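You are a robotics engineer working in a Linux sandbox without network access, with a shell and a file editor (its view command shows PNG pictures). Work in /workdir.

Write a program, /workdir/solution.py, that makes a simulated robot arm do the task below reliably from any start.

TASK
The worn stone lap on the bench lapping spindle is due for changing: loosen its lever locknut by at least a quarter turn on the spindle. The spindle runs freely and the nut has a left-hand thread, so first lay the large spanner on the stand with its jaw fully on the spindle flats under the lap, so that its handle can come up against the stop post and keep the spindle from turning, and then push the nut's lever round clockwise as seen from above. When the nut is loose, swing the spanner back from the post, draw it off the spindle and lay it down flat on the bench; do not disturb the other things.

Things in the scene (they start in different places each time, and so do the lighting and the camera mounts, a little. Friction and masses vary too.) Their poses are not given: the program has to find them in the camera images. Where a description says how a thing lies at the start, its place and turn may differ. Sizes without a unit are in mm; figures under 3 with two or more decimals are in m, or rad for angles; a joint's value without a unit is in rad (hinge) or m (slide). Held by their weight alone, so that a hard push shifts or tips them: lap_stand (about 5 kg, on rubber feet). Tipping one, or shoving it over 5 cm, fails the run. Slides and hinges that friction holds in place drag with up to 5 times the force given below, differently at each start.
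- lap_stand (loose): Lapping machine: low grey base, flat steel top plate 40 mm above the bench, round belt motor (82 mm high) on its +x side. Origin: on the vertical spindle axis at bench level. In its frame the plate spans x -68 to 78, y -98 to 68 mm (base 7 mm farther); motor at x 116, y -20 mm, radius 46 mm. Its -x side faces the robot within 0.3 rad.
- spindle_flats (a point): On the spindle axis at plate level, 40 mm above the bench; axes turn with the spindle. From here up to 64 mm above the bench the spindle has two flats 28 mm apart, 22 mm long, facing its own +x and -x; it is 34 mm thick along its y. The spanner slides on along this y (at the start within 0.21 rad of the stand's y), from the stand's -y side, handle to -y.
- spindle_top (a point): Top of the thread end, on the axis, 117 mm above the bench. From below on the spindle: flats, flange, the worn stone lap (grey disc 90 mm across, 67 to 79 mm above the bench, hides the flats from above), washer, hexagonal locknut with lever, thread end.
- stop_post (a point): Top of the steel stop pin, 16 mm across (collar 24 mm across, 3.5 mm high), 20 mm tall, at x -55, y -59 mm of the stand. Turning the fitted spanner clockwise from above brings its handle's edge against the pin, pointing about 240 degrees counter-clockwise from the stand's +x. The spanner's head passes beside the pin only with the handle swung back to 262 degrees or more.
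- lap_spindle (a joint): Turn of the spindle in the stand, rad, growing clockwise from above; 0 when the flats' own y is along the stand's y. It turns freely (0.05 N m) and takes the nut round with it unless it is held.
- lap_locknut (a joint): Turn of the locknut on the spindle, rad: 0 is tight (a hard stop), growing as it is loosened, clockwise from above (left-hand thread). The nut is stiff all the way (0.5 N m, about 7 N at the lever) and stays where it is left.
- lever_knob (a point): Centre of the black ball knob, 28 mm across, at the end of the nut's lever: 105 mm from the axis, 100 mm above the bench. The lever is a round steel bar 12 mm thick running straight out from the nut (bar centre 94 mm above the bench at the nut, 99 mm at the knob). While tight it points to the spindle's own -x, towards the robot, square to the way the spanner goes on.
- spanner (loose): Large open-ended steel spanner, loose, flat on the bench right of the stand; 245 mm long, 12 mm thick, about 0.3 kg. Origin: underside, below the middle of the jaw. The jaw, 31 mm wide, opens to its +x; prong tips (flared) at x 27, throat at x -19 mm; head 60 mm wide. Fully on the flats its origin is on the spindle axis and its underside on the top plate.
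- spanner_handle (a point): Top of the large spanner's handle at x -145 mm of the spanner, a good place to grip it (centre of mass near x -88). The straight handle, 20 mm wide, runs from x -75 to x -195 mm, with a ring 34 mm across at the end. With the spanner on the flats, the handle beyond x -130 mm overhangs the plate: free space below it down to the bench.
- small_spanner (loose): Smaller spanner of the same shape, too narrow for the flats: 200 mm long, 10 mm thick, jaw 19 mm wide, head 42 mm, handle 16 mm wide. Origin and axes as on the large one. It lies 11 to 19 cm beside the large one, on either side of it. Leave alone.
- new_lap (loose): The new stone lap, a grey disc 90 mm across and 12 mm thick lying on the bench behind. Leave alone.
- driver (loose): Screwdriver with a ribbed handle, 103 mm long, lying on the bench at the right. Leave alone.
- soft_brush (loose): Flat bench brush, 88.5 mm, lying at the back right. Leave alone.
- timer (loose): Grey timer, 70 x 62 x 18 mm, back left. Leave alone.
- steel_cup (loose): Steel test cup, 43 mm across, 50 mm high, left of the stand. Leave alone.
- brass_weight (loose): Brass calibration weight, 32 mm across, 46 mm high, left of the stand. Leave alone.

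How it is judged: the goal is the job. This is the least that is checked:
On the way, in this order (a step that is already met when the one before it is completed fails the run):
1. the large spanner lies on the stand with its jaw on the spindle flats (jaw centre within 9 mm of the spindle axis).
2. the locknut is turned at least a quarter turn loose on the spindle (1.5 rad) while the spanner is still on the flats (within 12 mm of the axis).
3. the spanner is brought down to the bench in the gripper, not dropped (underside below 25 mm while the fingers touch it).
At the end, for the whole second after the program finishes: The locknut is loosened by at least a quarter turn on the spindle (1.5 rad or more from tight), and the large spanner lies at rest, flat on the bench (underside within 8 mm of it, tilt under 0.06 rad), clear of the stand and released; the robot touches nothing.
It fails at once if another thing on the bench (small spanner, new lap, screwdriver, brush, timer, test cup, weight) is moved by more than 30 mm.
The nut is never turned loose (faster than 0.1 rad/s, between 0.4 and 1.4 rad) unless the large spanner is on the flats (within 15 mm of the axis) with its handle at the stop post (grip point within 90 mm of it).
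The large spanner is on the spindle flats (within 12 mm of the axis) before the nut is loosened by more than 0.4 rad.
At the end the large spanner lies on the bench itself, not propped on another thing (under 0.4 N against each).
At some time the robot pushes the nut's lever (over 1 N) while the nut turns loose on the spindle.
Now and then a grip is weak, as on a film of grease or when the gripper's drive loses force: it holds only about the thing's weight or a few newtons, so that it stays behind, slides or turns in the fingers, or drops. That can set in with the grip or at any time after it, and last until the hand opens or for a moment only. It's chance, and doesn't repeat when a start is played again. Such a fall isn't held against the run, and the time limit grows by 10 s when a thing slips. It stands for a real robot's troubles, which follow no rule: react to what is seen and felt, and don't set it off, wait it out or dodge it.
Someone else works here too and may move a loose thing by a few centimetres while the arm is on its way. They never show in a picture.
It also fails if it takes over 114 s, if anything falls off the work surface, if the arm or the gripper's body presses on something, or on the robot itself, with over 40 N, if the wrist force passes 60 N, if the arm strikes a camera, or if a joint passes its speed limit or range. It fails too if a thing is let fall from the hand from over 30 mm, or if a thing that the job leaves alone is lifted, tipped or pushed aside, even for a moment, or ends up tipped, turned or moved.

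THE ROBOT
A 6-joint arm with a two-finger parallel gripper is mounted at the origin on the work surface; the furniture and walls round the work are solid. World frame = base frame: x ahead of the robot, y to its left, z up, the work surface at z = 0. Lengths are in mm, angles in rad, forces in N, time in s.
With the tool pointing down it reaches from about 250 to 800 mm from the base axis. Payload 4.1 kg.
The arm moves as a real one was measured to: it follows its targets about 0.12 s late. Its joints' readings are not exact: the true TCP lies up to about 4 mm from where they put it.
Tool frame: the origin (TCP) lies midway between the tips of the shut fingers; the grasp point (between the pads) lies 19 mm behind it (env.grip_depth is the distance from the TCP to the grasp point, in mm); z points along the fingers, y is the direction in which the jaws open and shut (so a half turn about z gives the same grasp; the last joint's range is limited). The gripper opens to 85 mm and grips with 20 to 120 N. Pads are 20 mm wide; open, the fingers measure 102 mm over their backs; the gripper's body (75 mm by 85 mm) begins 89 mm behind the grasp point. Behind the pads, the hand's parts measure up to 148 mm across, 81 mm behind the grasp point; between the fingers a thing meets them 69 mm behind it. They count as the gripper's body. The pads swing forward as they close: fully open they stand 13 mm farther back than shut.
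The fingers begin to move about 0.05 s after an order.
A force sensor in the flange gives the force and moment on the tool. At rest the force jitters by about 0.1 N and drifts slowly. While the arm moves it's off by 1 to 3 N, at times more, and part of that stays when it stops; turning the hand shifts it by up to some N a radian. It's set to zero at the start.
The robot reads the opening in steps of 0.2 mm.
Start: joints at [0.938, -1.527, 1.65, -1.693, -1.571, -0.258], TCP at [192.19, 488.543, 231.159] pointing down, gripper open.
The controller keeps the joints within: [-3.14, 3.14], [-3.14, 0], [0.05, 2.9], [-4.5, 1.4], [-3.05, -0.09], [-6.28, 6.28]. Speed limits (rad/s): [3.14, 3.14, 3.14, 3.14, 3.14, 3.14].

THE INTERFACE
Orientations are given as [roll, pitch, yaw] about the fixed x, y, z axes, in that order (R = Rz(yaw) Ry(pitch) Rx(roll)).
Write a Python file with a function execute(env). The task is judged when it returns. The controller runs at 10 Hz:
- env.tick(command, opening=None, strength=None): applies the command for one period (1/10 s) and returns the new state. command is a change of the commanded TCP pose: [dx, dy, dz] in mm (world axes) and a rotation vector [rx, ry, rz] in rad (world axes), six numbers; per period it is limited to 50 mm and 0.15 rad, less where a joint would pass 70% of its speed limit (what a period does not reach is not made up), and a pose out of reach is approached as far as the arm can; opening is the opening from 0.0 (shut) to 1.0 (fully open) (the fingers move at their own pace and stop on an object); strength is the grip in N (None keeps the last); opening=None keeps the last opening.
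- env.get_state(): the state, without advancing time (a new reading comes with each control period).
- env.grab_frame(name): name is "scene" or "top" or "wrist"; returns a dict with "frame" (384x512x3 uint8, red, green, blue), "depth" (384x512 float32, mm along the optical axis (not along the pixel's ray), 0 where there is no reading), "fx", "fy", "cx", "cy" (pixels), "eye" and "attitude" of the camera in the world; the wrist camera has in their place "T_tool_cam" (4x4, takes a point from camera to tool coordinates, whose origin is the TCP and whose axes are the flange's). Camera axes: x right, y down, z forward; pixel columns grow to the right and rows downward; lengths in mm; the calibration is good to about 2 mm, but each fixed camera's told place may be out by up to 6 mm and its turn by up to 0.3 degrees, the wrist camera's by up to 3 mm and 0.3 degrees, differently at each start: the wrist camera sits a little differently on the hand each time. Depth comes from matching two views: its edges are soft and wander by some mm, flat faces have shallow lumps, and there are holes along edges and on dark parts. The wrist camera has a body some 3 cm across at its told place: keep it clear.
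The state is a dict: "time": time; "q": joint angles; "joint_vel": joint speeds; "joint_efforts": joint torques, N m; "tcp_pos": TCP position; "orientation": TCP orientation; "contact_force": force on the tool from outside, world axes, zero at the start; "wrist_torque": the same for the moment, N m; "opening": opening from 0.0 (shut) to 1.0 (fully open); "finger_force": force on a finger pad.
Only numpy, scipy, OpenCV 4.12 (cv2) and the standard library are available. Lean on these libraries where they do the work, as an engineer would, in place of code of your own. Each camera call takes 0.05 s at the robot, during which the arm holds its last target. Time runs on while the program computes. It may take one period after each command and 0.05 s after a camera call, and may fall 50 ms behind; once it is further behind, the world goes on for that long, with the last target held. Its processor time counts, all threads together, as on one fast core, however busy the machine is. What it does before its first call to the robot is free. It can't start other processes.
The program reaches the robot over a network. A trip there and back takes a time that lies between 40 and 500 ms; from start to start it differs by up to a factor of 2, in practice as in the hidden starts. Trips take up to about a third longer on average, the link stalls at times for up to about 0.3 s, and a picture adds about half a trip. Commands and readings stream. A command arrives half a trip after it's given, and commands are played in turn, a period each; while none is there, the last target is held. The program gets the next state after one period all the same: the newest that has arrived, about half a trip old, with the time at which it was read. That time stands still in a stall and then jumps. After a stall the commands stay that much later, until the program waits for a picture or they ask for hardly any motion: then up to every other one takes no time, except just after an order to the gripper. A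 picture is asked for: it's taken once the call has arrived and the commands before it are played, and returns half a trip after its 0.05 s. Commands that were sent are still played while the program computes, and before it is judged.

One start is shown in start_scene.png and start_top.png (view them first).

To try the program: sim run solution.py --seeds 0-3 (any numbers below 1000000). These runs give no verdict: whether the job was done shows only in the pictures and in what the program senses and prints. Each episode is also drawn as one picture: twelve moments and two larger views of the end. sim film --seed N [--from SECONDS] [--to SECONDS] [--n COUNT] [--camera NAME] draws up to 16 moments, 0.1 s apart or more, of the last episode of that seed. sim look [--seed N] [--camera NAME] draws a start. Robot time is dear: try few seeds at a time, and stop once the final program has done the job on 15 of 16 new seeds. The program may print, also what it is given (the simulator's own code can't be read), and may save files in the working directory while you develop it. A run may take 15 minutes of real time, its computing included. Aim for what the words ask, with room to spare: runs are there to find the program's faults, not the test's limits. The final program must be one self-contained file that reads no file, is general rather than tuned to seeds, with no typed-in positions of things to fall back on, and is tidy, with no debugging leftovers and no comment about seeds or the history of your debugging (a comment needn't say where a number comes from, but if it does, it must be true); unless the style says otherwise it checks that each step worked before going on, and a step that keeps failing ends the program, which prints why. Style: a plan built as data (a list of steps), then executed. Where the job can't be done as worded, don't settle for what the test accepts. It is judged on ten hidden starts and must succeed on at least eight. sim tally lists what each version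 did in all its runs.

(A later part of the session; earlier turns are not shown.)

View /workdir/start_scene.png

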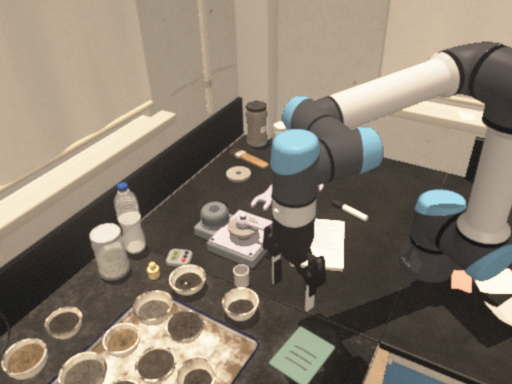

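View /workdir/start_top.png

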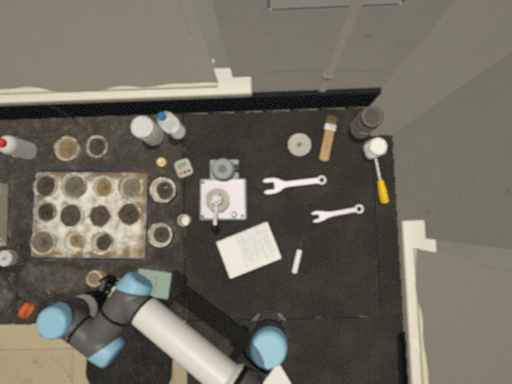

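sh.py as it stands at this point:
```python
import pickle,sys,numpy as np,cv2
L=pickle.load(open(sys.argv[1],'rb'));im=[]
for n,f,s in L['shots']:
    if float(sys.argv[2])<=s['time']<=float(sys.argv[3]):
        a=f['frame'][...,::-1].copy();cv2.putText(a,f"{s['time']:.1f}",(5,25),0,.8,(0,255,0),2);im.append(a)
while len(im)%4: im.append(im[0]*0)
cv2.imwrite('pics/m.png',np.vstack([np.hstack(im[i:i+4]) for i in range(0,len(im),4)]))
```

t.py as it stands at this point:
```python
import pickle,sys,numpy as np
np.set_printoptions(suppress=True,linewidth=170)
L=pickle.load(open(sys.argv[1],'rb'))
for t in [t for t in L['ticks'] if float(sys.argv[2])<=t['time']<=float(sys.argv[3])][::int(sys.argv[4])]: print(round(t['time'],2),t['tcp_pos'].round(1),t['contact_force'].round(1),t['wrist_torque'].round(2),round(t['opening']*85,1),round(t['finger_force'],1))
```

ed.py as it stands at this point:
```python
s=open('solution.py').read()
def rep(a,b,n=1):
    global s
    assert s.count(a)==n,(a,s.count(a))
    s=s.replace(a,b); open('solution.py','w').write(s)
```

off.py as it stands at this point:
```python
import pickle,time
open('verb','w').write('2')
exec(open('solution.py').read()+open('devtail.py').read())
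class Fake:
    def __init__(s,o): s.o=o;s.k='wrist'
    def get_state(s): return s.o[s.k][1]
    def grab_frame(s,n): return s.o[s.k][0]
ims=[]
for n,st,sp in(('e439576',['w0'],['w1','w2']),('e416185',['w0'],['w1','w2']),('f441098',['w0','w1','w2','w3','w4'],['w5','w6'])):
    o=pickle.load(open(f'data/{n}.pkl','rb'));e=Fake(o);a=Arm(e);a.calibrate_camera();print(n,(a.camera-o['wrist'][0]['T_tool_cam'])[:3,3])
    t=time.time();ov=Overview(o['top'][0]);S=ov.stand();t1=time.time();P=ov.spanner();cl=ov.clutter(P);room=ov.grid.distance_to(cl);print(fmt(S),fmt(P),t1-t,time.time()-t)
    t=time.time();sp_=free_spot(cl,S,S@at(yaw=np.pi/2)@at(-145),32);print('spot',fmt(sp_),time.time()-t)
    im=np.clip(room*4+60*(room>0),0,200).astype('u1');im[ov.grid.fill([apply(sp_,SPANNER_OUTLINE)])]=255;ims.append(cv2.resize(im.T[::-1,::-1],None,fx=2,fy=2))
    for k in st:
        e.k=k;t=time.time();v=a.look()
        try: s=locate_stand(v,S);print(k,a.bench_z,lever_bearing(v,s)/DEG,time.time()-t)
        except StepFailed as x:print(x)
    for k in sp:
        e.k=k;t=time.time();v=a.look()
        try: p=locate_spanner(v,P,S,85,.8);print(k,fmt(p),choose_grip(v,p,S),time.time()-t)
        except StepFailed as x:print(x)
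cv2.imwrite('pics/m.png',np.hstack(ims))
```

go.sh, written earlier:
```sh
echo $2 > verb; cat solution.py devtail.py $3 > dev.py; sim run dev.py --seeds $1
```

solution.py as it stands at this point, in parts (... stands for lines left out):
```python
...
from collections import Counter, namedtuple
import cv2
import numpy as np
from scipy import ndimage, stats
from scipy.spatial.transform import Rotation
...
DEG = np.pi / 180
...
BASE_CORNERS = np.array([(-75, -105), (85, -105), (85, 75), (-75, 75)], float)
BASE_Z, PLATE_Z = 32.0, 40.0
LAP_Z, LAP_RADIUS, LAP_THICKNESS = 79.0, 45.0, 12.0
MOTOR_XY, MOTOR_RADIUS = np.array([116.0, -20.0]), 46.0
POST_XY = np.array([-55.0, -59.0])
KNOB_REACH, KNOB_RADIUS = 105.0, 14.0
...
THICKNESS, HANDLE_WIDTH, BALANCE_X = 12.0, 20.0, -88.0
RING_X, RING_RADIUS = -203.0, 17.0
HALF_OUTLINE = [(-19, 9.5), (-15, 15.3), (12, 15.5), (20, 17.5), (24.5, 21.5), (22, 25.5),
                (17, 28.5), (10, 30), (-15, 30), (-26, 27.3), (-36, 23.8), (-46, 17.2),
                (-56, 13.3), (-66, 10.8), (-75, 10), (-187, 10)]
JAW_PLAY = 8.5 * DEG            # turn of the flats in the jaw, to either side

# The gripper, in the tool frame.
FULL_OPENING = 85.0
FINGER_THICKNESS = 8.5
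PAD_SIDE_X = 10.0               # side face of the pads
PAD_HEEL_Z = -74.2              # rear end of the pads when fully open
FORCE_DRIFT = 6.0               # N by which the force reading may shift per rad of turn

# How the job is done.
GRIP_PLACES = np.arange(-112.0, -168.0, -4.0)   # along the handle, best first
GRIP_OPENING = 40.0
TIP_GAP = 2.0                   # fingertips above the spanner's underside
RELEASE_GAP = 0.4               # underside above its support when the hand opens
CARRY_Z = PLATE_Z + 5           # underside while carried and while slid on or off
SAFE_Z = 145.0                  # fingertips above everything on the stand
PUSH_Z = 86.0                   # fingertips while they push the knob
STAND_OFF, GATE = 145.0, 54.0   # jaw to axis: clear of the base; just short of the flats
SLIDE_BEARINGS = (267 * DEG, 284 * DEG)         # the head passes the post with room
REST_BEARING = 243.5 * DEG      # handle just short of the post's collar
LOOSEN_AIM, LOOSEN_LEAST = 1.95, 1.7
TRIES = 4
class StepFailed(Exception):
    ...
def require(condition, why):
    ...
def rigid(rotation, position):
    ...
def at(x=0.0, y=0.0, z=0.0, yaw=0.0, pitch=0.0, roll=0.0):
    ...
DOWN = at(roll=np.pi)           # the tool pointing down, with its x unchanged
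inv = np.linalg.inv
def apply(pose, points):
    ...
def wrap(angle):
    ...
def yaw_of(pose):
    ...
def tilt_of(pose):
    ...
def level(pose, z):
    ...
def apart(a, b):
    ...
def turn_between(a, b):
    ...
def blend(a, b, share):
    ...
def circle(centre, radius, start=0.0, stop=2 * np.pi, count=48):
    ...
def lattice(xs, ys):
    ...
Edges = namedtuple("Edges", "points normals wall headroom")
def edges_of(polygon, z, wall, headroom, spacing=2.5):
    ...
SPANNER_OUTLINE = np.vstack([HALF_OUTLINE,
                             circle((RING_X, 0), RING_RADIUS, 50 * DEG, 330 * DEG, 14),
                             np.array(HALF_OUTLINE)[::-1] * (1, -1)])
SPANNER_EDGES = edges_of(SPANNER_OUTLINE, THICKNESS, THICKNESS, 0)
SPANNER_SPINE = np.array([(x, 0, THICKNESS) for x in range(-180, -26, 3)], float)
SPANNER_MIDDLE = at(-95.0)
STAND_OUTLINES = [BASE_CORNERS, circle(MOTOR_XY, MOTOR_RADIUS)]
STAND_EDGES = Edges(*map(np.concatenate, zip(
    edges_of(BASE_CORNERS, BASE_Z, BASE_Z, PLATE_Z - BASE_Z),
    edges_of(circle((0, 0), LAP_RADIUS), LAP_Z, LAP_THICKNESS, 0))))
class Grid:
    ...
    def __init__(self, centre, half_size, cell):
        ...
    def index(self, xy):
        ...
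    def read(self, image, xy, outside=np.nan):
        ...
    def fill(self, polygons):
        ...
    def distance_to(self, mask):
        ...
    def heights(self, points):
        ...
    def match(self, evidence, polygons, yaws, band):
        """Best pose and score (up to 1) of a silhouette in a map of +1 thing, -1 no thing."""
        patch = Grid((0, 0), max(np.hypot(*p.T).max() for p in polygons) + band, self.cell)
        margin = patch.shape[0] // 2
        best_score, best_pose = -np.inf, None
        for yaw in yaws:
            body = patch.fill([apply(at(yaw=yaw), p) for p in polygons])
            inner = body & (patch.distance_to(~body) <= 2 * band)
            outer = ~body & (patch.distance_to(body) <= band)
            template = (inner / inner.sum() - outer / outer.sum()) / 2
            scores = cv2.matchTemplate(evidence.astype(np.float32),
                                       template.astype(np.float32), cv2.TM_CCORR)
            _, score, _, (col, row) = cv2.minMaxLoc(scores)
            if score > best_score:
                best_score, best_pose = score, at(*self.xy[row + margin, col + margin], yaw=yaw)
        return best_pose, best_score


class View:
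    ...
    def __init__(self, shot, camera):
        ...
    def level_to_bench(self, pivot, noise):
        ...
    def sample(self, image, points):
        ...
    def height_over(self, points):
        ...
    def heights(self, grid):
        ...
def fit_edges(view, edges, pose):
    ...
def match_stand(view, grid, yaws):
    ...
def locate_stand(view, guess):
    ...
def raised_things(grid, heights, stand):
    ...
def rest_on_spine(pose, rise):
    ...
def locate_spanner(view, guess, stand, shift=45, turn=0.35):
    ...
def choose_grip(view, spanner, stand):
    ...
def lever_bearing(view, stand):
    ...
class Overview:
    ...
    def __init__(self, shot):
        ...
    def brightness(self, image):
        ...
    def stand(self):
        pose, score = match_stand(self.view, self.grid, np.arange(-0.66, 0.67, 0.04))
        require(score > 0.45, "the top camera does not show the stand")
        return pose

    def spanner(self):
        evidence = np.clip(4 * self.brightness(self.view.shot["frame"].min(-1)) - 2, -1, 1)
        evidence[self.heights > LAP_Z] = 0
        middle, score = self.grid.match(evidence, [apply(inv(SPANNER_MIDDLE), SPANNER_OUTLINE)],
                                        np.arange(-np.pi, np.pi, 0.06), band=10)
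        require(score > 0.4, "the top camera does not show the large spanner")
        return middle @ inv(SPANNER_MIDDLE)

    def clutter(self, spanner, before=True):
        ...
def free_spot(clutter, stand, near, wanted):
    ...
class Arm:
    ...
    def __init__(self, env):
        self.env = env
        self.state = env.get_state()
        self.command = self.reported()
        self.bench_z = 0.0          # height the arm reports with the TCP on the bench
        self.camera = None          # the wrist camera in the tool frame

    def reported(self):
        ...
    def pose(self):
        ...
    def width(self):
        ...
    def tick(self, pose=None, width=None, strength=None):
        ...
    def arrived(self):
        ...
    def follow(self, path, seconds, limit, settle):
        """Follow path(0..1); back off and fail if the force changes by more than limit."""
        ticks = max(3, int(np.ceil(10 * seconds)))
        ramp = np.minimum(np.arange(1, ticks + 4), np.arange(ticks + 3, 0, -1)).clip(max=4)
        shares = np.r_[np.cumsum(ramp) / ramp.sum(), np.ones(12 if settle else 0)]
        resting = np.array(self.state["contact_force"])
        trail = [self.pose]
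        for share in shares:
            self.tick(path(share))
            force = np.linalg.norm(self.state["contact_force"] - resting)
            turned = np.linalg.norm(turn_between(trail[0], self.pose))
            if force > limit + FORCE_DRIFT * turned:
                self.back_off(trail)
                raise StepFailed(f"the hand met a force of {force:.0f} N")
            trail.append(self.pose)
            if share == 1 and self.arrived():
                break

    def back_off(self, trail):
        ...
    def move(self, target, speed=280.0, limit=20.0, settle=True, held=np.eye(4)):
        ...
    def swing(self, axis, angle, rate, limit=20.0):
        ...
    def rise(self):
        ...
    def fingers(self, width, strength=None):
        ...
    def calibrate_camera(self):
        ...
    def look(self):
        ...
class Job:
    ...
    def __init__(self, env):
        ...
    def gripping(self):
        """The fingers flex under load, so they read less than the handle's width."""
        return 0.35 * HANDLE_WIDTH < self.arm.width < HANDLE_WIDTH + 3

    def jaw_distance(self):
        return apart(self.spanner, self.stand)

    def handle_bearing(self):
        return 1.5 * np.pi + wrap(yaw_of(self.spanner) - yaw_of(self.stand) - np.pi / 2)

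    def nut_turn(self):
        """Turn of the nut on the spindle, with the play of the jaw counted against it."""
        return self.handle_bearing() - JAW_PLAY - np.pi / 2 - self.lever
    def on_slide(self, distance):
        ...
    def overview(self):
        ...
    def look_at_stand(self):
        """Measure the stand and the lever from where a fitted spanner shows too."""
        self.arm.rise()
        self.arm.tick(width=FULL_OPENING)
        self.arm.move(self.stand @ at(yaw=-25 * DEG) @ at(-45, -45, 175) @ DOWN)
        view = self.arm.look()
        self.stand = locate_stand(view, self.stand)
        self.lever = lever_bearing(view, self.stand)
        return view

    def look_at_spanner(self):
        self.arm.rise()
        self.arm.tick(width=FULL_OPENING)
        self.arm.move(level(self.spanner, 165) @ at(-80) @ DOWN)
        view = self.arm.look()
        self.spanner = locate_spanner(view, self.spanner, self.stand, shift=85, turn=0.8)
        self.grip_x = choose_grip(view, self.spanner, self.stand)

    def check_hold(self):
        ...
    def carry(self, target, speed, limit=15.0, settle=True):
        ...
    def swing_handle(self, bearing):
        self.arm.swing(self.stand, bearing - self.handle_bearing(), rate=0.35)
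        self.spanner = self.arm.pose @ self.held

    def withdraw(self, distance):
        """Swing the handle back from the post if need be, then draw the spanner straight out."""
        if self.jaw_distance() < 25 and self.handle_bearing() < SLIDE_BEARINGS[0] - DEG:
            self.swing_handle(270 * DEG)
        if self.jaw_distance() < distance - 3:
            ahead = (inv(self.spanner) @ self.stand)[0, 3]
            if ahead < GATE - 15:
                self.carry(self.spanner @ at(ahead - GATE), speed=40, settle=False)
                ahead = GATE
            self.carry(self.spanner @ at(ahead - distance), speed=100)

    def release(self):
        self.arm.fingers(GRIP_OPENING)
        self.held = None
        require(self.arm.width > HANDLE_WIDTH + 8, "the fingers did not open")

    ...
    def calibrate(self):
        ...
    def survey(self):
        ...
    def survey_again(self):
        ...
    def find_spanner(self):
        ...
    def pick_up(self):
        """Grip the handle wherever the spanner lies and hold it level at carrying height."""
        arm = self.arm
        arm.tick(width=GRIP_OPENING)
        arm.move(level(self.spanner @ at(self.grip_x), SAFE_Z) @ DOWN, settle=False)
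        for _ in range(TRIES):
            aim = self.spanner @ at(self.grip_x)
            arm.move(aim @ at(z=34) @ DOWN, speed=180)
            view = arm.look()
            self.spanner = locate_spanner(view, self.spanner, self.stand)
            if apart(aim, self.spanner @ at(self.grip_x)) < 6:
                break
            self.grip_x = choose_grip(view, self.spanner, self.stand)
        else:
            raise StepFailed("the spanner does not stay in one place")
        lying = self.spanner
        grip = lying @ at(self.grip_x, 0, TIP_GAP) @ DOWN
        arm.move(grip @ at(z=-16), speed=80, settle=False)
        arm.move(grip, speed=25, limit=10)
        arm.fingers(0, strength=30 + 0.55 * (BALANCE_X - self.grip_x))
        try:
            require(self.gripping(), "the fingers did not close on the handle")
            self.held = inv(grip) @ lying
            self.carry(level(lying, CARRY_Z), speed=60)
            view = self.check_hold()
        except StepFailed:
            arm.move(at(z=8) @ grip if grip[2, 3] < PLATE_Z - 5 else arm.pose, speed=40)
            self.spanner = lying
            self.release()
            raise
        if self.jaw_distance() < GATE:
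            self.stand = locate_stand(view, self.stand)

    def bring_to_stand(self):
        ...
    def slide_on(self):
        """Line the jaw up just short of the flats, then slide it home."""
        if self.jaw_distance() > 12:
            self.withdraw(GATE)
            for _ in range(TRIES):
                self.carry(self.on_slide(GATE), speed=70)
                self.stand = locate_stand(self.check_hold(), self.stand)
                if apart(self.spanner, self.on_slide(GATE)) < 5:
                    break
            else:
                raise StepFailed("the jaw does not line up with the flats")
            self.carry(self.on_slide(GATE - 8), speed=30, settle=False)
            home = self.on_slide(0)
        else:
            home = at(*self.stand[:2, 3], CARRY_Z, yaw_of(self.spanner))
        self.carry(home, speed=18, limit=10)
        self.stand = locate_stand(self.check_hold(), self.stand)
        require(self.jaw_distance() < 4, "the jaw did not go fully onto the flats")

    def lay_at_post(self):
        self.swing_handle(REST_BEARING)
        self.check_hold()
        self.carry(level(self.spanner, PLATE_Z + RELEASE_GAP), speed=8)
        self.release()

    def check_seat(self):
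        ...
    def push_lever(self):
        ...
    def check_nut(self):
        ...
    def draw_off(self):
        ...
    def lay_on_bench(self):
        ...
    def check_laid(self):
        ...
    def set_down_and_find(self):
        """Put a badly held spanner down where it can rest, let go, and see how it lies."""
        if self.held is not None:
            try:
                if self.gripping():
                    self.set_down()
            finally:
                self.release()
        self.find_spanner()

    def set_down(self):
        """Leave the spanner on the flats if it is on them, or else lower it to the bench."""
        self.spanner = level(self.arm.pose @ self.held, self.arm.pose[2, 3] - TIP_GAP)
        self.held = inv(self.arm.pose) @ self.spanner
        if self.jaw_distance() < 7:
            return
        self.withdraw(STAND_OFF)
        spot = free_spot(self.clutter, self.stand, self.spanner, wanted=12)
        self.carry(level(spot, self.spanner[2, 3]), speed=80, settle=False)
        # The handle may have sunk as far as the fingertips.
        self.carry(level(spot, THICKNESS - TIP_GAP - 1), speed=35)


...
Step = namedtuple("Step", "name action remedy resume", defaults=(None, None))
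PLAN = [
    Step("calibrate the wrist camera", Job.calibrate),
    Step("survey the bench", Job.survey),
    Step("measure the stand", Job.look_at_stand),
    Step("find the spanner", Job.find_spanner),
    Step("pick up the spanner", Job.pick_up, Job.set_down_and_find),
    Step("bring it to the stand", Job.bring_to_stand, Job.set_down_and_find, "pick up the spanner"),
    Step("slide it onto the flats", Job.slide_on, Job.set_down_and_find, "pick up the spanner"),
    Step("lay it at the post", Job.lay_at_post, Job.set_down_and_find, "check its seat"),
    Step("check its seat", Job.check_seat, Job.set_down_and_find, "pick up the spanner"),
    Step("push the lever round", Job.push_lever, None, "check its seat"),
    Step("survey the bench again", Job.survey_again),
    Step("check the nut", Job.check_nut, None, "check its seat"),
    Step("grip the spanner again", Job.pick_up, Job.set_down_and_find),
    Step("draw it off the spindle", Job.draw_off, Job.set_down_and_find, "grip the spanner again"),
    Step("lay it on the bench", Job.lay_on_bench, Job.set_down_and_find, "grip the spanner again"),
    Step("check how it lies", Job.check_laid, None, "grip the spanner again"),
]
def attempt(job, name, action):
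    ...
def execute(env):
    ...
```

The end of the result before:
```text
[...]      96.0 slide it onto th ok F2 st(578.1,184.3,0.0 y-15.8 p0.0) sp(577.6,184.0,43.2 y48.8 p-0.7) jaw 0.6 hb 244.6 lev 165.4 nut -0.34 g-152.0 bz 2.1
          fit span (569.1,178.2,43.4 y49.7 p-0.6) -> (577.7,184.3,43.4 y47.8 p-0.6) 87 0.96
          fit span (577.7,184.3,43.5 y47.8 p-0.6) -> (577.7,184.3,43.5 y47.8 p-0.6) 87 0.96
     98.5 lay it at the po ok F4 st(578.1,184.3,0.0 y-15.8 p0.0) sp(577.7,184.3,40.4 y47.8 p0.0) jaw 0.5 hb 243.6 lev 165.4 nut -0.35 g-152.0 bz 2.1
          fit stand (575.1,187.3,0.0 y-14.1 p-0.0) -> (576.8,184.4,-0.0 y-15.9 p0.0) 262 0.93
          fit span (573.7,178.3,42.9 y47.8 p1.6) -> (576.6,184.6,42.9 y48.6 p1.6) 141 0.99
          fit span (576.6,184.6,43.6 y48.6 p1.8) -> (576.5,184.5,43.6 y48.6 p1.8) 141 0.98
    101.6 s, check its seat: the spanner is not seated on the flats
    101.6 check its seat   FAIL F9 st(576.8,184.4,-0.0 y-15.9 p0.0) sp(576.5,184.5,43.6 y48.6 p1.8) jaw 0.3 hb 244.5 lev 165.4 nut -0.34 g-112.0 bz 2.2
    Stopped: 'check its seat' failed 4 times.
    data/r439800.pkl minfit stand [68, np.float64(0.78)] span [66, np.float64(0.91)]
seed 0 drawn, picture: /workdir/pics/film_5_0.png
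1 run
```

```bash
cd /workdir; python3 sh.py data/r439800.pkl 8 46; python3 t.py data/r439800.pkl 26 30.5 1;python3 t.py data/r439800.pkl 38.5 43 2; python3 t.py data/r439800.pkl 81 85 2; sim film --seed 0 --from 28 --to 33 --n 8
```

View /workdir/pics/m.png

```text
26.08 [519.8  73.   49.6] [ 0.5 -0.  -3.2] [-0.2   0.04 -0.  ] 15.9 50.3
26.18 [517.9  73.9  49.5] [ 0.9 -0.3 -4.3] [-0.24  0.03  0.01] 15.9 50.3
26.26 [515.2  75.5  49.5] [ 0.5 -0.3 -4.2] [-0.19  0.14  0.03] 15.9 50.3
26.38 [510.7  78.2  49.5] [-0.  -1.4 -4.1] [-0.16  0.22  0.09] 15.9 50.3
26.48 [507.2  80.4  49.6] [ 1.7 -0.7 -3.5] [-0.27 -0.1   0.11] 15.9 50.3
26.57 [504.1  82.6  49.6] [ 1.9 -1.1 -3.8] [-0.28 -0.06  0.12] 15.9 50.3
26.68 [500.4  85.4  49.6] [ 1.5 -0.4 -3.7] [-0.3  -0.04  0.11] 15.9 50.3
26.77 [497.9  87.4  49.6] [ 2.3 -1.7 -4.1] [-0.32 -0.06  0.09] 15.9 50.3
26.88 [495.4  89.5  49.6] [ 1.6 -1.2 -3.9] [-0.3  -0.13  0.08] 15.9 50.3
26.92 [494.8  90.   49.6] [ 2.4 -0.8 -4.2] [-0.27 -0.16  0.06] 15.9 50.3
26.92 [494.8  90.   49.6] [ 2.4 -0.8 -4.2] [-0.27 -0.16  0.06] 15.9 50.3
27.17 [493.4  91.3  49.6] [ 2.9 -0.8 -4.1] [-0.22 -0.16  0.09] 15.9 50.3
27.64 [493.4  91.3  49.6] [ 3.  -0.6 -4.2] [-0.19 -0.17  0.09] 15.9 50.3
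27.74 [493.4  91.3  49.6] [ 3.1 -0.7 -4.2] [-0.19 -0.16  0.1 ] 15.9 50.3
27.84 [493.4  91.3  49.5] [ 2.8 -0.6 -3.9] [-0.18 -0.16  0.1 ] 15.9 50.3
27.93 [493.4  91.3  49.3] [ 2.3 -0.8 -3.4] [-0.2  -0.15  0.1 ] 15.9 50.4
28.07 [493.4  91.3  48.7] [ 2.4 -1.1 -2.8] [-0.22 -0.1   0.1 ] 15.9 50.4
28.16 [493.4  91.3  48.1] [ 1.9 -1.  -2.4] [-0.24 -0.03  0.11] 15.9 50.5
28.23 [493.4  91.2  47.5] [ 1.4 -1.4 -2.3] [-0.24  0.    0.11] 15.9 50.5
28.36 [493.4  91.2  46.5] [ 1.5 -1.3 -0.9] [-0.22  0.01  0.12] 15.9 50.5
28.42 [493.4  91.2  46.1] [ 1.  -1.3 -0.4] [-0.2   0.02  0.12] 15.9 50.6
28.42 [493.4  91.2  46.1] [ 1.  -1.3 -0.4] [-0.2   0.02  0.12] 15.9 50.6
28.42 [493.4  91.2  46.1] [ 1.  -1.3 -0.4] [-0.2   0.02  0.12] 15.9 50.6
28.76 [493.5  91.2  45.2] [ 1.6 -1.4 -0.2] [-0.17  0.02  0.12] 15.9 50.6
28.85 [493.5  91.3  45.1] [ 1.6 -1.4 -0.5] [-0.15  0.02  0.12] 15.9 50.6
28.96 [493.5  91.2  45. ] [ 1.4 -1.4 -0.4] [-0.15  0.03  0.12] 15.9 50.6
29.05 [493.5  91.3  45. ] [ 1.9 -0.3  0.1] [-0.06 -0.03 -0.01] 23.1 0.0
29.16 [493.6  91.3  45.1] [ 2.6 -0.9  0.3] [-0.07 -0.05 -0.02] 38.8 0.0
29.27 [493.6  91.3  45.1] [ 2.3 -0.7  0.1] [-0.07 -0.04 -0.01] 40.1 0.0
29.36 [493.6  91.3  45.1] [ 2.3 -0.8  0. ] [-0.07 -0.04 -0.02] 40.1 0.0
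29.43 [493.6  91.3  45.1] [ 2.1 -0.8  0.2] [-0.07 -0.04 -0.02] 40.1 0.0
29.56 [493.4  91.3  46.2] [ 1.5 -0.2 -0.7] [-0.05 -0.02 -0.01] 40.1 0.0
29.66 [493.4  91.3  50.9] [ 2.3 -0.9 -1.2] [-0.07 -0.05 -0.02] 40.1 0.0
29.74 [493.4  91.3  58. ] [ 2.5  0.2 -0.9] [-0.05 -0.04 -0.02] 40.1 0.0
29.84 [493.5  91.3  70.4] [ 1.9 -0.8 -0.9] [-0.08 -0.05 -0.02] 40.1 0.0
29.94 [493.7  91.3  86.4] [ 2.3 -0.1 -1. ] [-0.08 -0.05 -0.01] 40.1 0.0
30.06 [493.8  91.3 106.1] [ 1.5 -1.1 -0.2] [-0.08 -0.04 -0.01] 40.1 0.0
30.15 [493.9  91.3 120.7] [ 1.2 -0.8  0.5] [-0.05 -0.04 -0.02] 40.1 0.0
30.15 [493.9  91.3 120.7] [ 1.2 -0.8  0.5] [-0.05 -0.04 -0.02] 40.1 0.0
30.35 [493.8  91.3 141.9] [ 2.6 -0.5 -1.1] [-0.07 -0.05 -0.02] 40.1 0.0
30.46 [493.7  91.3 146.3] [ 2.2 -1.   0.2] [-0.07 -0.05 -0.01] 40.5 0.0
38.58 [478.   70.8  56.3] [ 2.1 -0.5  0.6] [-0.09 -0.01 -0.02] 40.1 0.0
38.79 [478.1  70.9  51.9] [ 2.2 -1.2  0.2] [-0.11 -0.01 -0.01] 40.1 0.0
38.96 [478.2  71.   48.1] [2.5 0.3 0.5] [-0.07 -0.01 -0.02] 40.1 0.0
39.17 [478.3  71.1  44.8] [1.3 0.3 0.4] [-0.07  0.   -0.02] 40.1 0.0
39.38 [478.3  71.2  42.8] [1.5 0.1 0.5] [-0.07  0.   -0.01] 40.1 0.0
39.58 [478.3  71.2  42.6] [ 1.5 -0.2  0.5] [-0.08 -0.01 -0.02] 40.1 0.0
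39.78 [478.3  71.2  42.6] [ 1.6 -0.2  0.3] [-0.07 -0.   -0.01] 21.7 0.0
39.97 [478.5  71.1  42.8] [ 0.6 -0.6  4.8] [-0.21  0.33  0.02] 14.8 64.4
40.18 [478.5  71.1  42.7] [ 1.9 -0.3  1.7] [-0.19 -0.01 -0.02] 18.3 19.1
40.38 [478.5  71.1  42.7] [ 1.4 -0.7  1.9] [-0.18  0.03 -0.02] 18.2 22.7
40.58 [478.5  71.1  42.7] [ 1.4 -0.6  1.9] [-0.19  0.02 -0.02] 18.2 22.7
40.76 [478.4  71.1  42.9] [ 2.5 -0.3 -1.7] [-0.17 -0.25 -0.04] 18.2 22.8
40.99 [478.2  71.1  45.5] [ 2.  -1.4 -1.8] [-0.26 -0.2  -0.03] 18.0 22.8
41.17 [478.3  71.1  48. ] [ 3.  -1.  -2.3] [-0.23 -0.26 -0.04] 17.8 22.8
41.77 [478.3  71.1  49. ] [ 2.8 -0.6 -2.5] [-0.13 -0.35 -0.03] 17.8 22.8
41.98 [478.3  71.1  49. ] [ 3.3 -0.8 -2.8] [-0.13 -0.35 -0.03] 17.8 22.8
42.17 [478.3  71.1  49. ] [ 3.2 -0.8 -2.6] [-0.13 -0.36 -0.04] 17.8 22.8
42.37 [478.3  71.1  49. ] [ 3.1 -0.7 -2.6] [-0.12 -0.36 -0.03] 17.8 22.8
42.57 [478.3  71.2  49. ] [ 1.9 -0.7 -0.6] [-0.04 -0.06 -0.01] 32.3 0.0
42.77 [478.3  71.2  49. ] [ 2.3 -0.4 -0.4] [-0.04 -0.07 -0.01] 40.1 0.0
42.96 [478.2  71.2  51.3] [ 1.9 -0.7 -1.4] [-0.06 -0.06 -0.01] 40.1 0.0
81.03 [478.8  71.6  56.7] [ 1.8 -0.6  0.2] [-0.08 -0.   -0.01] 40.1 0.0
81.24 [478.9  71.7  52.3] [ 2.1 -0.4  0.4] [-0.08 -0.01 -0.01] 40.1 0.0
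81.44 [478.9  71.8  47.8] [ 1.5 -0.   0.1] [-0.07 -0.01 -0.02] 40.1 0.0
81.63 [479.   71.9  44.4] [ 1.1 -0.3  1.2] [-0.06  0.   -0.01] 40.1 0.0
81.84 [479.   71.9  43.1] [ 1.6 -0.1  0.9] [-0.06  0.   -0.02] 40.1 0.0
82.05 [479.   71.9  43. ] [ 1.6 -0.3  0.8] [-0.07 -0.   -0.01] 40.1 0.0
82.22 [479.   71.9  43. ] [ 1.5 -0.1  0.9] [-0.06 -0.   -0.01] 24.2 0.0
82.42 [479.2  71.8  43.3] [-0.3 -1.2  6.1] [-0.22  0.46 -0.01] 14.8 64.5
82.63 [479.2  71.8  43.3] [-0.2 -1.3  6.1] [-0.23  0.46 -0.  ] 14.8 64.5
82.83 [479.2  71.8  43.3] [ 0.3 -1.3  5.1] [-0.29  0.35 -0.02] 14.8 64.4
83.05 [479.   71.8  44.4] [ 2.7 -0.7 -1.7] [-0.16 -0.3  -0.07] 14.8 63.8
83.25 [479.   71.8  47.2] [ 3.3 -0.9 -1.8] [-0.21 -0.24 -0.04] 18.3 18.3
83.45 [479.   71.9  48.8] [ 1.8 -0.7 -1.8] [-0.19 -0.22 -0.03] 17.6 23.9
84.01 [479.   71.9  49. ] [ 2.3 -0.3 -2.2] [-0.11 -0.3  -0.04] 17.6 24.0
84.22 [479.   71.9  49.9] [ 2.4 -0.8 -2.5] [-0.2  -0.21 -0.03] 17.6 23.9
84.43 [479.3  72.1  52.6] [ 2.  -0.7 -2. ] [-0.16 -0.2  -0.02] 16.8 23.9
84.63 [479.5  72.4  54.6] [ 0.5 -0.5 -0.4] [-0.01 -0.07  0.  ] 0.0 0.0
84.82 [479.6  72.4  54.9] [ 1.4 -0.7 -0.3] [-0.02 -0.07 -0.  ] 0.0 0.0
picture: /workdir/pics/part_0_0.png
```

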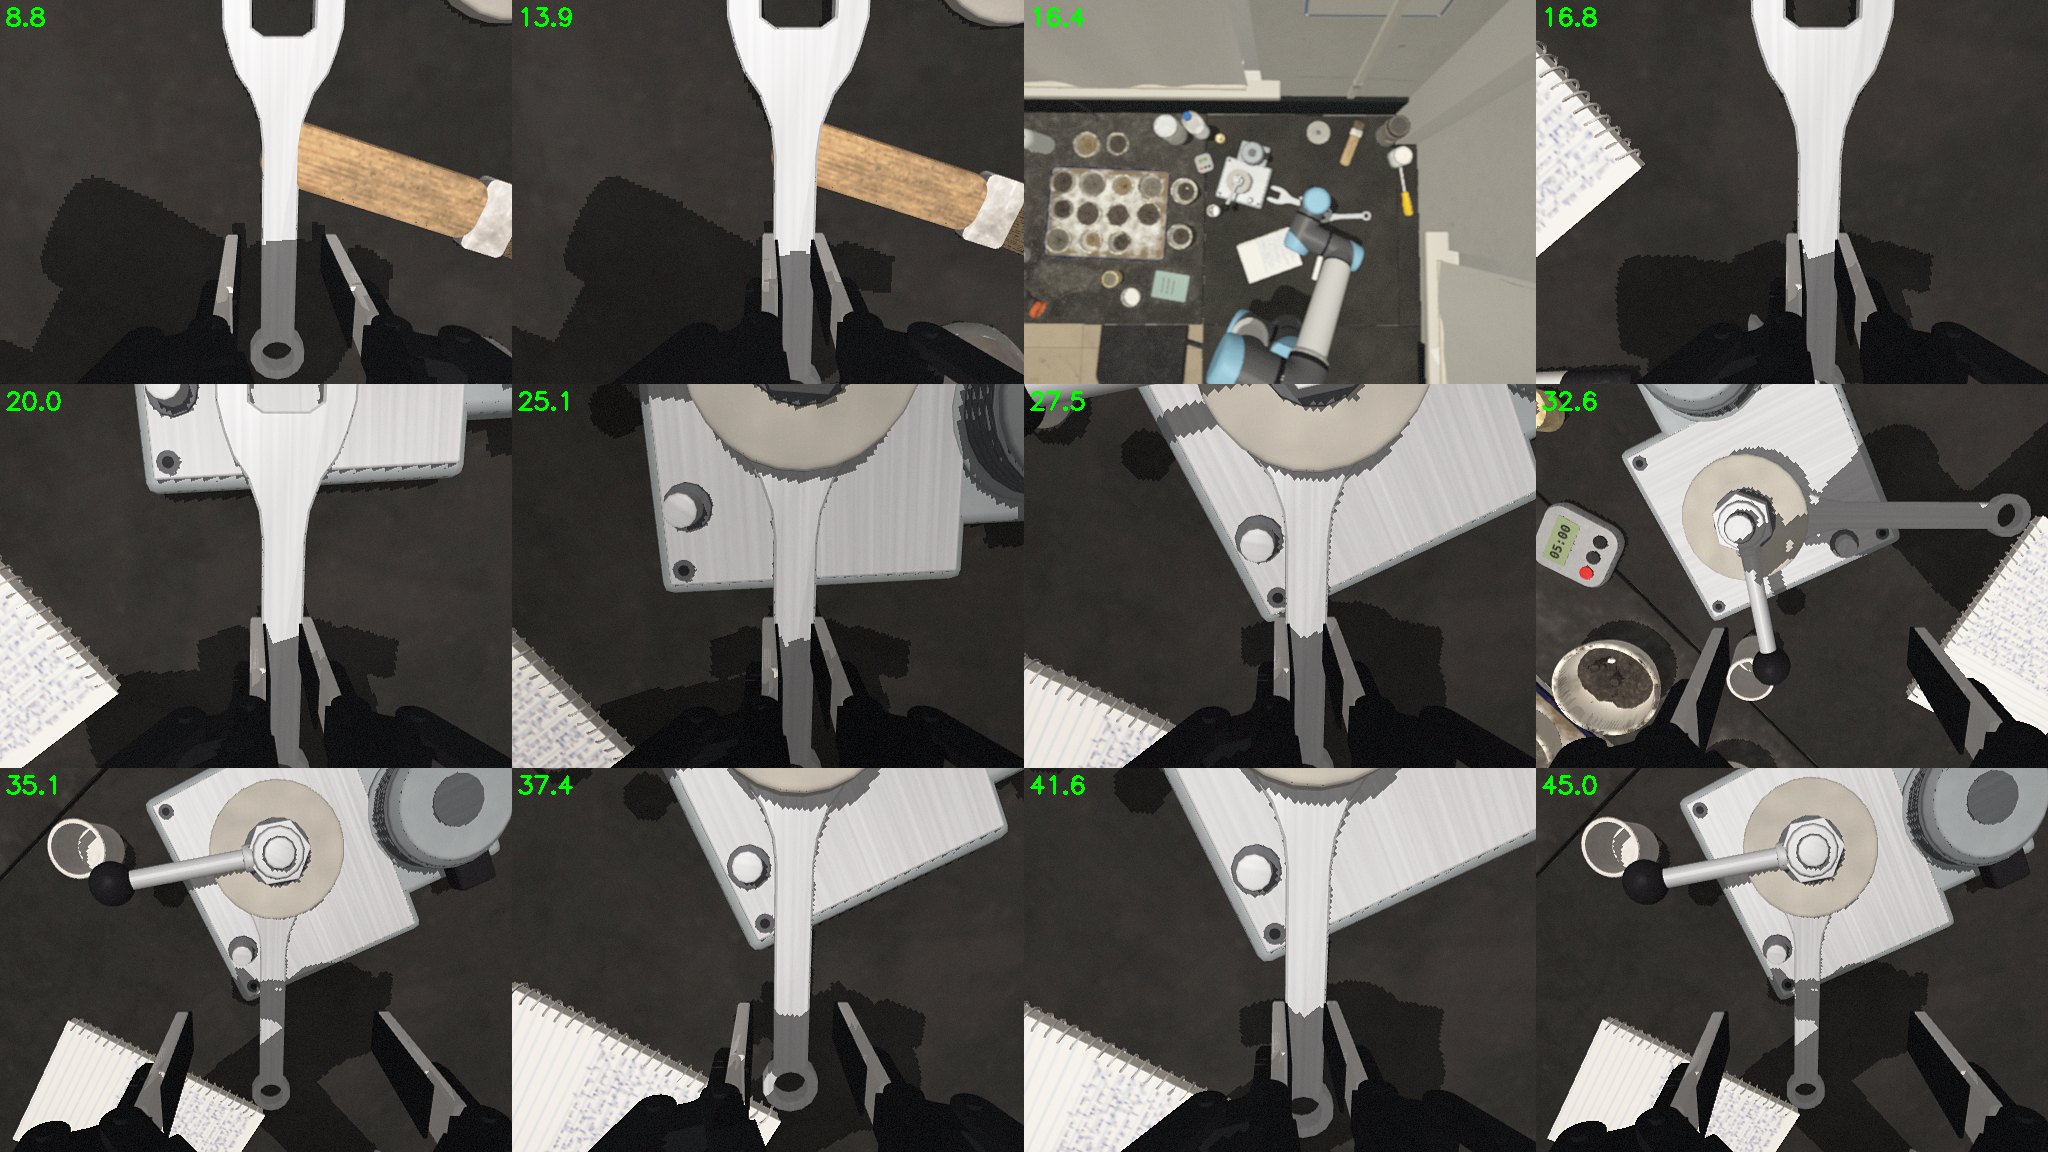

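```bash
cd /workdir; cat > side.py <<'E'
def execute(env):
    j=Job(env); j.calibrate(); j.survey(); j.look_at_stand(); a=j.arm
    a.move(j.stand@at(0,-150,145,np.pi/2)@DOWN)
    a.move(j.stand@at(0,-150,45,np.pi/2,pitch=-0.95)@DOWN)
    f=env.grab_frame('wrist'); v=View(f,a.pose@a.camera); v.level_to_bench(a.pose[:3,3],.7)
    P=apply(inv(j.stand),v.points[v.valid]); Q=P[(abs(P[:,0])<6)&(P[:,2]<62)]
    for y in range(-60,-10,3):
        m=abs(Q[:,1]-y)<1.5
        if m.any(): print(y,np.percentile(Q[m,2],[20,50,80]).round(1))
    cv2.imwrite('pics/m.png',cv2.resize(f['frame'][...,::-1],None,fx=3,fy=3))
E
sh go.sh 3 0 side.py
```

View /workdir/pics/m.png

```text
seed 3: ran (9.76 s, 0.25 s of it while the program computed)
  peaks (forces smoothed over 0.04 s; joint_speed as a share of its limit): {'wrist_N': 1.08, 'joint_speed': 0.45}; upsets: ['spanner was moved 25 mm at 3.4 s']
  printed:
    -60 [39.3 39.9 40.3]
    -57 [39.6 40.  40.5]
    -54 [39.7 40.2 40.5]
    -51 [39.9 40.4 40.9]
    -48 [39.9 40.3 40.6]
    -45 [40.3 40.7 41.1]
    -42 [40.3 40.9 41.3]
    -39 [40.5 40.9 41.1]
    -36 [40.4 40.9 41.2]
    -33 [40.3 40.7 41.1]
    -30 [40.3 40.6 41. ]
    -27 [40.  40.4 41.1]
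    -24 [40.  40.4 50.3]
    -21 [40.3 40.9 41.4]
    -18 [41.1 41.8 45.5]
    -15 [41.8 43.1 44.8]
    -12 [42.8 42.8 42.8]
seed 3 drawn, picture: /workdir/pics/film_6_3.png
1 run
```

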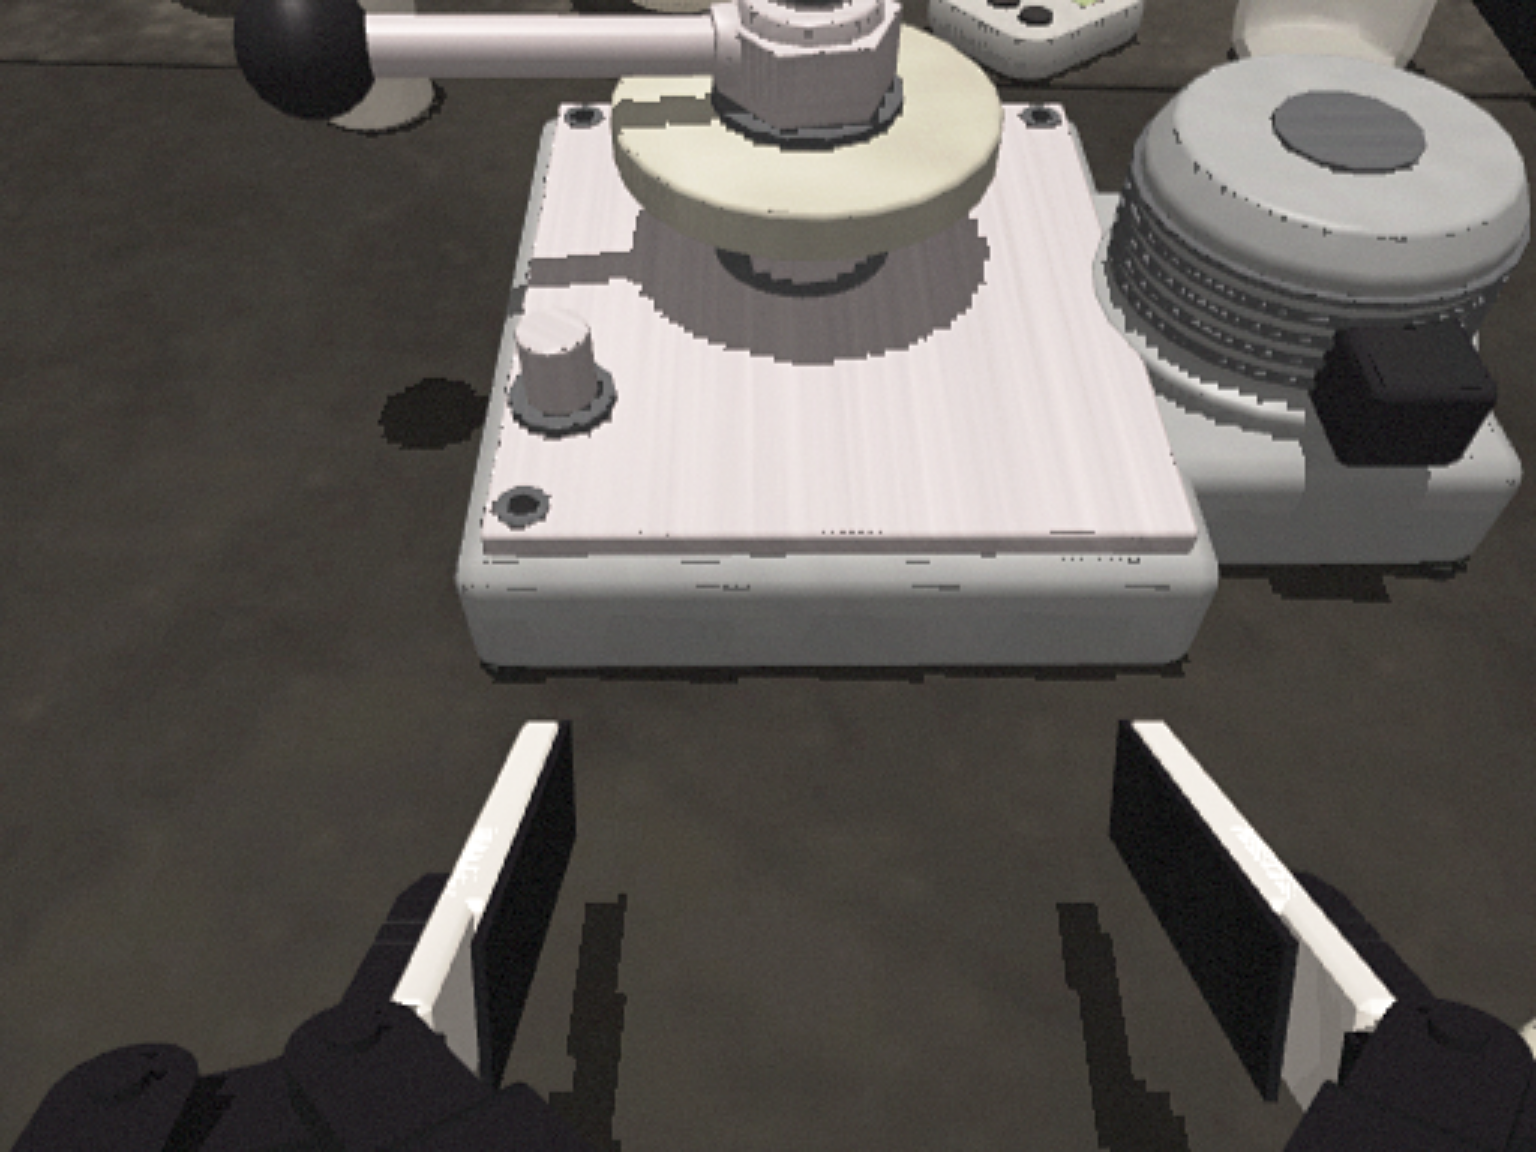

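```bash
cd /workdir; python3 - <<'E'
from ed import rep
rep('''        self.swing_handle(REST_BEARING)
        self.check_hold()
        self.carry(level(self.spanner, PLATE_Z + RELEASE_GAP), speed=8)
        self.release()''','''        """Lower first: once it turns the spindle, the jaw binds on the flats."""
        self.carry(level(self.spanner, PLATE_Z + RELEASE_GAP), speed=8)
        self.swing_handle(REST_BEARING)
        self.release()''')
rep('''        if self.jaw_distance() < 25 and self.handle_bearing() < SLIDE_BEARINGS[0] - DEG:
            self.swing_handle(270 * DEG)
''','''        if self.jaw_distance() < 25 and self.handle_bearing() < SLIDE_BEARINGS[0] - 2 * DEG:
            self.swing_handle(270 * DEG + JAW_PLAY / 2)
            self.swing_handle(270 * DEG)        # this frees the jaw on the flats
        if self.spanner[2, 3] < CARRY_Z - 2 and self.jaw_distance() < STAND_OFF - 3:
            self.carry(level(self.spanner, CARRY_Z), speed=20, settle=False)
''')
rep('''            self.carry(level(lying, CARRY_Z), speed=60)
''','''            self.carry(level(lying, PLATE_Z + 1 if self.on_flats() else CARRY_Z), speed=60)
''')
rep('arm.move(at(z=8) @ grip if grip[2, 3] < PLATE_Z - 5 else arm.pose, speed=40)','''arm.firm_grip = 0.0
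            arm.move(at(z=min(8, arm.pose[2, 3] - grip[2, 3])) @ grip, speed=40)''')
rep('and hold it level at carrying height.','and hold it level, clear of its support.')
rep('''        arm.fingers(0, strength=30 + 0.55 * (BALANCE_X - self.grip_x))
''','''        strength = 30 + 0.55 * (BALANCE_X - self.grip_x)
        arm.fingers(0, strength)
        arm.firm_grip = 0.6 * strength
''')
rep('''    def handle_bearing(self):''','''    def on_flats(self):
        return self.jaw_distance() < 7

    def handle_bearing(self):''')
rep('''        if self.jaw_distance() < 7:
            return
''','''        if self.on_flats():
            return
''')
rep('if self.jaw_distance() > 12:','if not self.on_flats():')
rep('''        self.arm.fingers(GRIP_OPENING)
''','''        self.arm.firm_grip = 0.0
        self.arm.fingers(GRIP_OPENING)
''')
rep('''lower it to the bench."""
''','''lower it to the bench."""
        self.arm.firm_grip = 0.0
''')
rep('''in the tool frame

    def reported''','''in the tool frame
        self.firm_grip = 0.0        # a move stops if the finger force falls below this

    def reported''')
rep('''            trail.append(self.pose)
''','''            require(self.state["finger_force"] >= self.firm_grip, "the grip has gone weak")
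            trail.append(self.pose)
''')
rep('''            try:
                if self.gripping():''','''            self.spanner = self.arm.pose @ self.held
            try:
                if self.gripping():''')
rep('level(self.arm.pose @ self.held, self.arm.pose[2, 3] - TIP_GAP)','level(self.spanner, self.arm.pose[2, 3] - TIP_GAP)')
rep('''        """Best pose and score (up to 1) of a silhouette in a map of +1 thing, -1 no thing."""
''','''        """Best pose and score (up to 1) of a silhouette in a map of +1 thing, -1 none, 0 unseen.

        A contradiction weighs three times as much as an agreement, so that a thing
        which is only partly in view is not drawn into the view.
        """
        layers = np.dstack([evidence, abs(evidence)]).astype(np.float32)
''')
rep('''            scores = cv2.matchTemplate(evidence.astype(np.float32),
                                       template.astype(np.float32), cv2.TM_CCORR)
''','''            weights = np.dstack([2 * template, -abs(template)]).astype(np.float32)
            scores = cv2.matchTemplate(layers, weights, cv2.TM_CCORR)
''')
rep('score > 0.45','score > 0.1');rep('score > 0.4,','score > 0.1,')
rep('''        self.arm.tick(width=FULL_OPENING)
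''','''        self.arm.tick(width=FULL_OPENING)
''',2)
E
cat >> devtail.py <<'E'
_match=Grid.match
def match(s,e,p,y,band):
    r=_match(s,e,p,y,band)
    if VERB>1 or s.cell==4: print('      match',s.cell,len(p),round(r[1],2))
    return r
Grid.match=match
E
python3 off.py | grep -v '^w\|lever'; sh go.sh 1 1
```

```text
e439576 [1.17419861 2.65800632 0.96436834]
      match 4 2 0.4
      match 4 1 0.65
(524.0,196.0,0.0 y17.2 p0.0) (508.8,-221.4,0.0 y84.7 p0.0) 0.182342529296875 0.6550049781799316
spot (478.9,-6.5,0.0 y107.2 p0.0) 0.09933900833129883
      match 3 2 0.51
      fit stand (527.0,193.0,0.0 y13.8 p0.0) -> (528.4,191.2,0.0 y14.1 p0.0) 275 0.9
      match 2 1 0.57
      fit span (511.6,-225.7,0.1 y83.0 p0.1) -> (511.9,-224.8,0.1 y83.4 p0.1) 189 0.99
      fit span (511.9,-224.8,0.1 y83.4 p0.0) -> (511.9,-224.8,0.1 y83.4 p0.0) 189 0.99
      match 2 1 0.61
      fit span (511.6,-225.7,-0.1 y83.0 p-0.1) -> (512.6,-225.2,-0.1 y83.5 p-0.1) 217 0.99
      fit span (512.6,-225.2,-0.2 y83.5 p-0.1) -> (512.6,-225.2,-0.2 y83.5 p-0.1) 217 0.99
e416185 [-1.98848713  0.0964652  -0.63501072]
      match 4 2 0.38
      match 4 1 0.62
(572.0,104.0,0.0 y-5.7 p-0.0) (574.4,-254.1,0.0 y81.3 p0.0) 0.18601608276367188 0.6765975952148438
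spot (586.5,-80.9,0.0 y55.0 p0.0) 0.11559486389160156
      match 3 2 0.44
      fit stand (569.0,101.0,0.0 y-7.4 p-0.0) -> (570.0,103.5,0.0 y-7.3 p0.0) 232 0.92
      match 2 1 0.24
      fit span (576.0,-254.0,-0.5 y81.6 p-0.4) -> (576.6,-256.5,-0.5 y80.5 p-0.4) 109 0.69
      fit span (576.6,-256.5,-0.1 y80.5 p-0.1) -> (576.5,-256.5,-0.1 y80.5 p-0.1) 109 0.69
      match 2 1 0.29
      fit span (576.0,-258.0,-0.1 y81.6 p-0.1) -> (577.3,-256.4,-0.1 y80.8 p-0.1) 131 0.72
      fit span (577.3,-256.4,-0.3 y80.8 p-0.2) -> (577.3,-256.4,-0.3 y80.7 p-0.2) 131 0.72
f441098 [-0.09370252  0.78582222  1.90435085]
      match 4 2 0.39
      match 4 1 0.7
(592.0,168.0,0.0 y1.1 p0.0) (514.9,-100.4,0.0 y105.3 p0.0) 0.17772555351257324 0.6187996864318848
spot (594.9,-9.0,0.0 y91.1 p0.0) 0.10078215599060059
      match 3 2 0.5
      fit stand (589.0,165.0,0.0 y2.9 p0.0) -> (591.3,164.8,0.0 y2.3 p0.0) 265 0.97
      match 3 2 0.19
      fit stand (592.0,162.0,0.0 y1.1 p0.0) -> (591.1,165.1,0.0 y2.4 p0.0) 189 0.86
      match 3 2 0.22
      fit stand (592.0,165.0,0.0 y2.9 p0.0) -> (591.0,165.3,0.0 y2.5 p0.0) 227 0.88
      match 3 2 0.23
      fit stand (595.0,165.0,0.0 y1.1 p0.0) -> (591.7,163.9,0.0 y2.3 p0.0) 82 0.88
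      match 3 2 0.19
      fit stand (592.0,165.0,0.0 y1.1 p0.0) -> (592.8,164.9,0.0 y2.2 p0.0) 67 0.94
      match 2 1 0.59
      fit span (502.4,-80.5,-0.1 y105.6 p0.0) -> (502.3,-79.8,-0.1 y105.9 p0.0) 199 0.97
      fit span (502.3,-79.8,-0.1 y105.9 p0.0) -> (502.3,-79.8,-0.1 y105.9 p0.0) 199 0.97
      match 2 1 0.56
      fit span (502.4,-80.5,-0.0 y105.6 p-0.0) -> (502.4,-80.0,-0.0 y106.1 p-0.0) 201 1.0
      fit span (502.4,-80.0,-0.4 y106.1 p-0.2) -> (502.4,-80.0,-0.4 y106.1 p-0.2) 202 1.0
seed 1: ran (69.9 s, 2.27 s of it while the program computed)
  peaks (forces smoothed over 0.04 s; joint_speed as a share of its limit): {'wrist_N': 12.27, 'joint_speed': 0.47}
  printed:
      0.0 calibrate the wr ok F0 stNone spNone 
          match 4 2 0.4
          match 4 1 0.61
      0.0 survey the bench ok F0 st(524.0,196.0,0.0 y17.2 p0.0) sp(508.8,-221.4,0.0 y84.7 p0.0) 
      3.8 measure the stan ok F5 st(528.7,191.1,0.0 y14.1 p0.0) sp(508.8,-221.4,0.0 y84.7 p0.0) jaw 412.9 hb 250.6 lev 184.7 nut -0.57 gNone bz 2.4
      6.7 find the spanner ok F7 st(528.7,191.1,0.0 y14.1 p0.0) sp(512.5,-225.6,-0.1 y83.5 p-0.0) jaw 416.9 hb 249.4 lev 184.7 nut -0.59 g-112.0 bz 2.7
     13.6 pick up the span ok F10 st(528.7,191.1,0.0 y14.1 p0.0) sp(512.5,-225.5,43.7 y83.6 p-0.3) jaw 416.9 hb 249.4 lev 184.7 nut -0.59 g-112.0 bz 2.6
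          match 4 2 0.41
     17.1 bring it to the  ok F2 st(528.7,191.1,0.0 y14.1 p0.0) sp(575.5,53.9,45.1 y108.8 p0.1) jaw 145.0 hb 274.7 lev 184.7 nut -0.15 g-112.0 bz 2.6
     23.5 slide it onto th ok F1 st(529.3,191.3,0.0 y14.1 p0.0) sp(528.8,191.7,45.2 y109.0 p-0.0) jaw 0.6 hb 274.8 lev 184.7 nut -0.15 g-112.0 bz 2.5
     27.3 lay it at the po ok F4 st(529.3,191.3,0.0 y14.1 p0.0) sp(529.0,191.9,40.4 y77.6 p0.0) jaw 0.6 hb 243.5 lev 184.7 nut -0.69 g-112.0 bz 2.5
     30.5 check its seat   ok F7 st(528.7,191.0,0.0 y14.4 p0.0) sp(528.2,190.5,40.3 y81.3 p0.0) jaw 0.8 hb 247.0 lev 166.1 nut -0.31 g-112.0 bz 2.4
     42.5 push the lever r ok F16 st(528.7,191.0,0.0 y14.4 p0.0) sp(528.2,190.5,40.3 y81.3 p0.0) jaw 0.8 hb 247.0 lev 166.1 nut -0.31 g-112.0 bz 2.4
     42.5 survey the bench ok F0 st(528.7,191.0,0.0 y14.4 p0.0) sp(528.2,190.5,40.3 y81.3 p0.0) jaw 0.8 hb 247.0 lev 166.1 nut -0.31 g-112.0 bz 2.4
     46.1 check the nut    ok F8 st(528.7,191.0,0.0 y14.3 p0.0) sp(528.3,190.2,40.5 y76.9 p0.2) jaw 0.9 hb 242.6 lev 37.8 nut 1.86 g-112.0 bz 2.4
     52.7 grip the spanner ok F7 st(529.3,191.6,0.0 y14.3 p0.0) sp(529.1,190.8,40.1 y76.8 p-0.0) jaw 0.8 hb 242.5 lev 37.8 nut 1.85 g-112.0 bz 2.3
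     61.2 draw it off the  ok F7 st(529.3,191.6,0.0 y14.3 p0.0) sp(564.8,50.5,44.3 y104.3 p-0.2) jaw 145.5 hb 270.0 lev 37.8 nut 2.33 g-112.0 bz 2.6
     65.6 lay it on the be ok F4 st(529.3,191.6,0.0 y14.3 p0.0) sp(596.7,18.3,0.4 y75.1 p0.0) jaw 186.0 hb 240.8 lev 37.8 nut 1.82 g-112.0 bz 2.4
     68.1 check how it lie ok F2 st(529.3,191.6,0.0 y14.3 p0.0) sp(596.1,18.3,-0.2 y75.1 p-0.1) jaw 185.7 hb 240.8 lev 37.8 nut 1.82 g-112.0 bz 2.7
    Done: the nut is loose and the spanner lies on the bench.
    data/r439576.pkl minfit stand [61, np.float64(0.66)] span [51, np.float64(0.88)]
seed 1 drawn, picture: /workdir/pics/film_7_1.png
1 run
```

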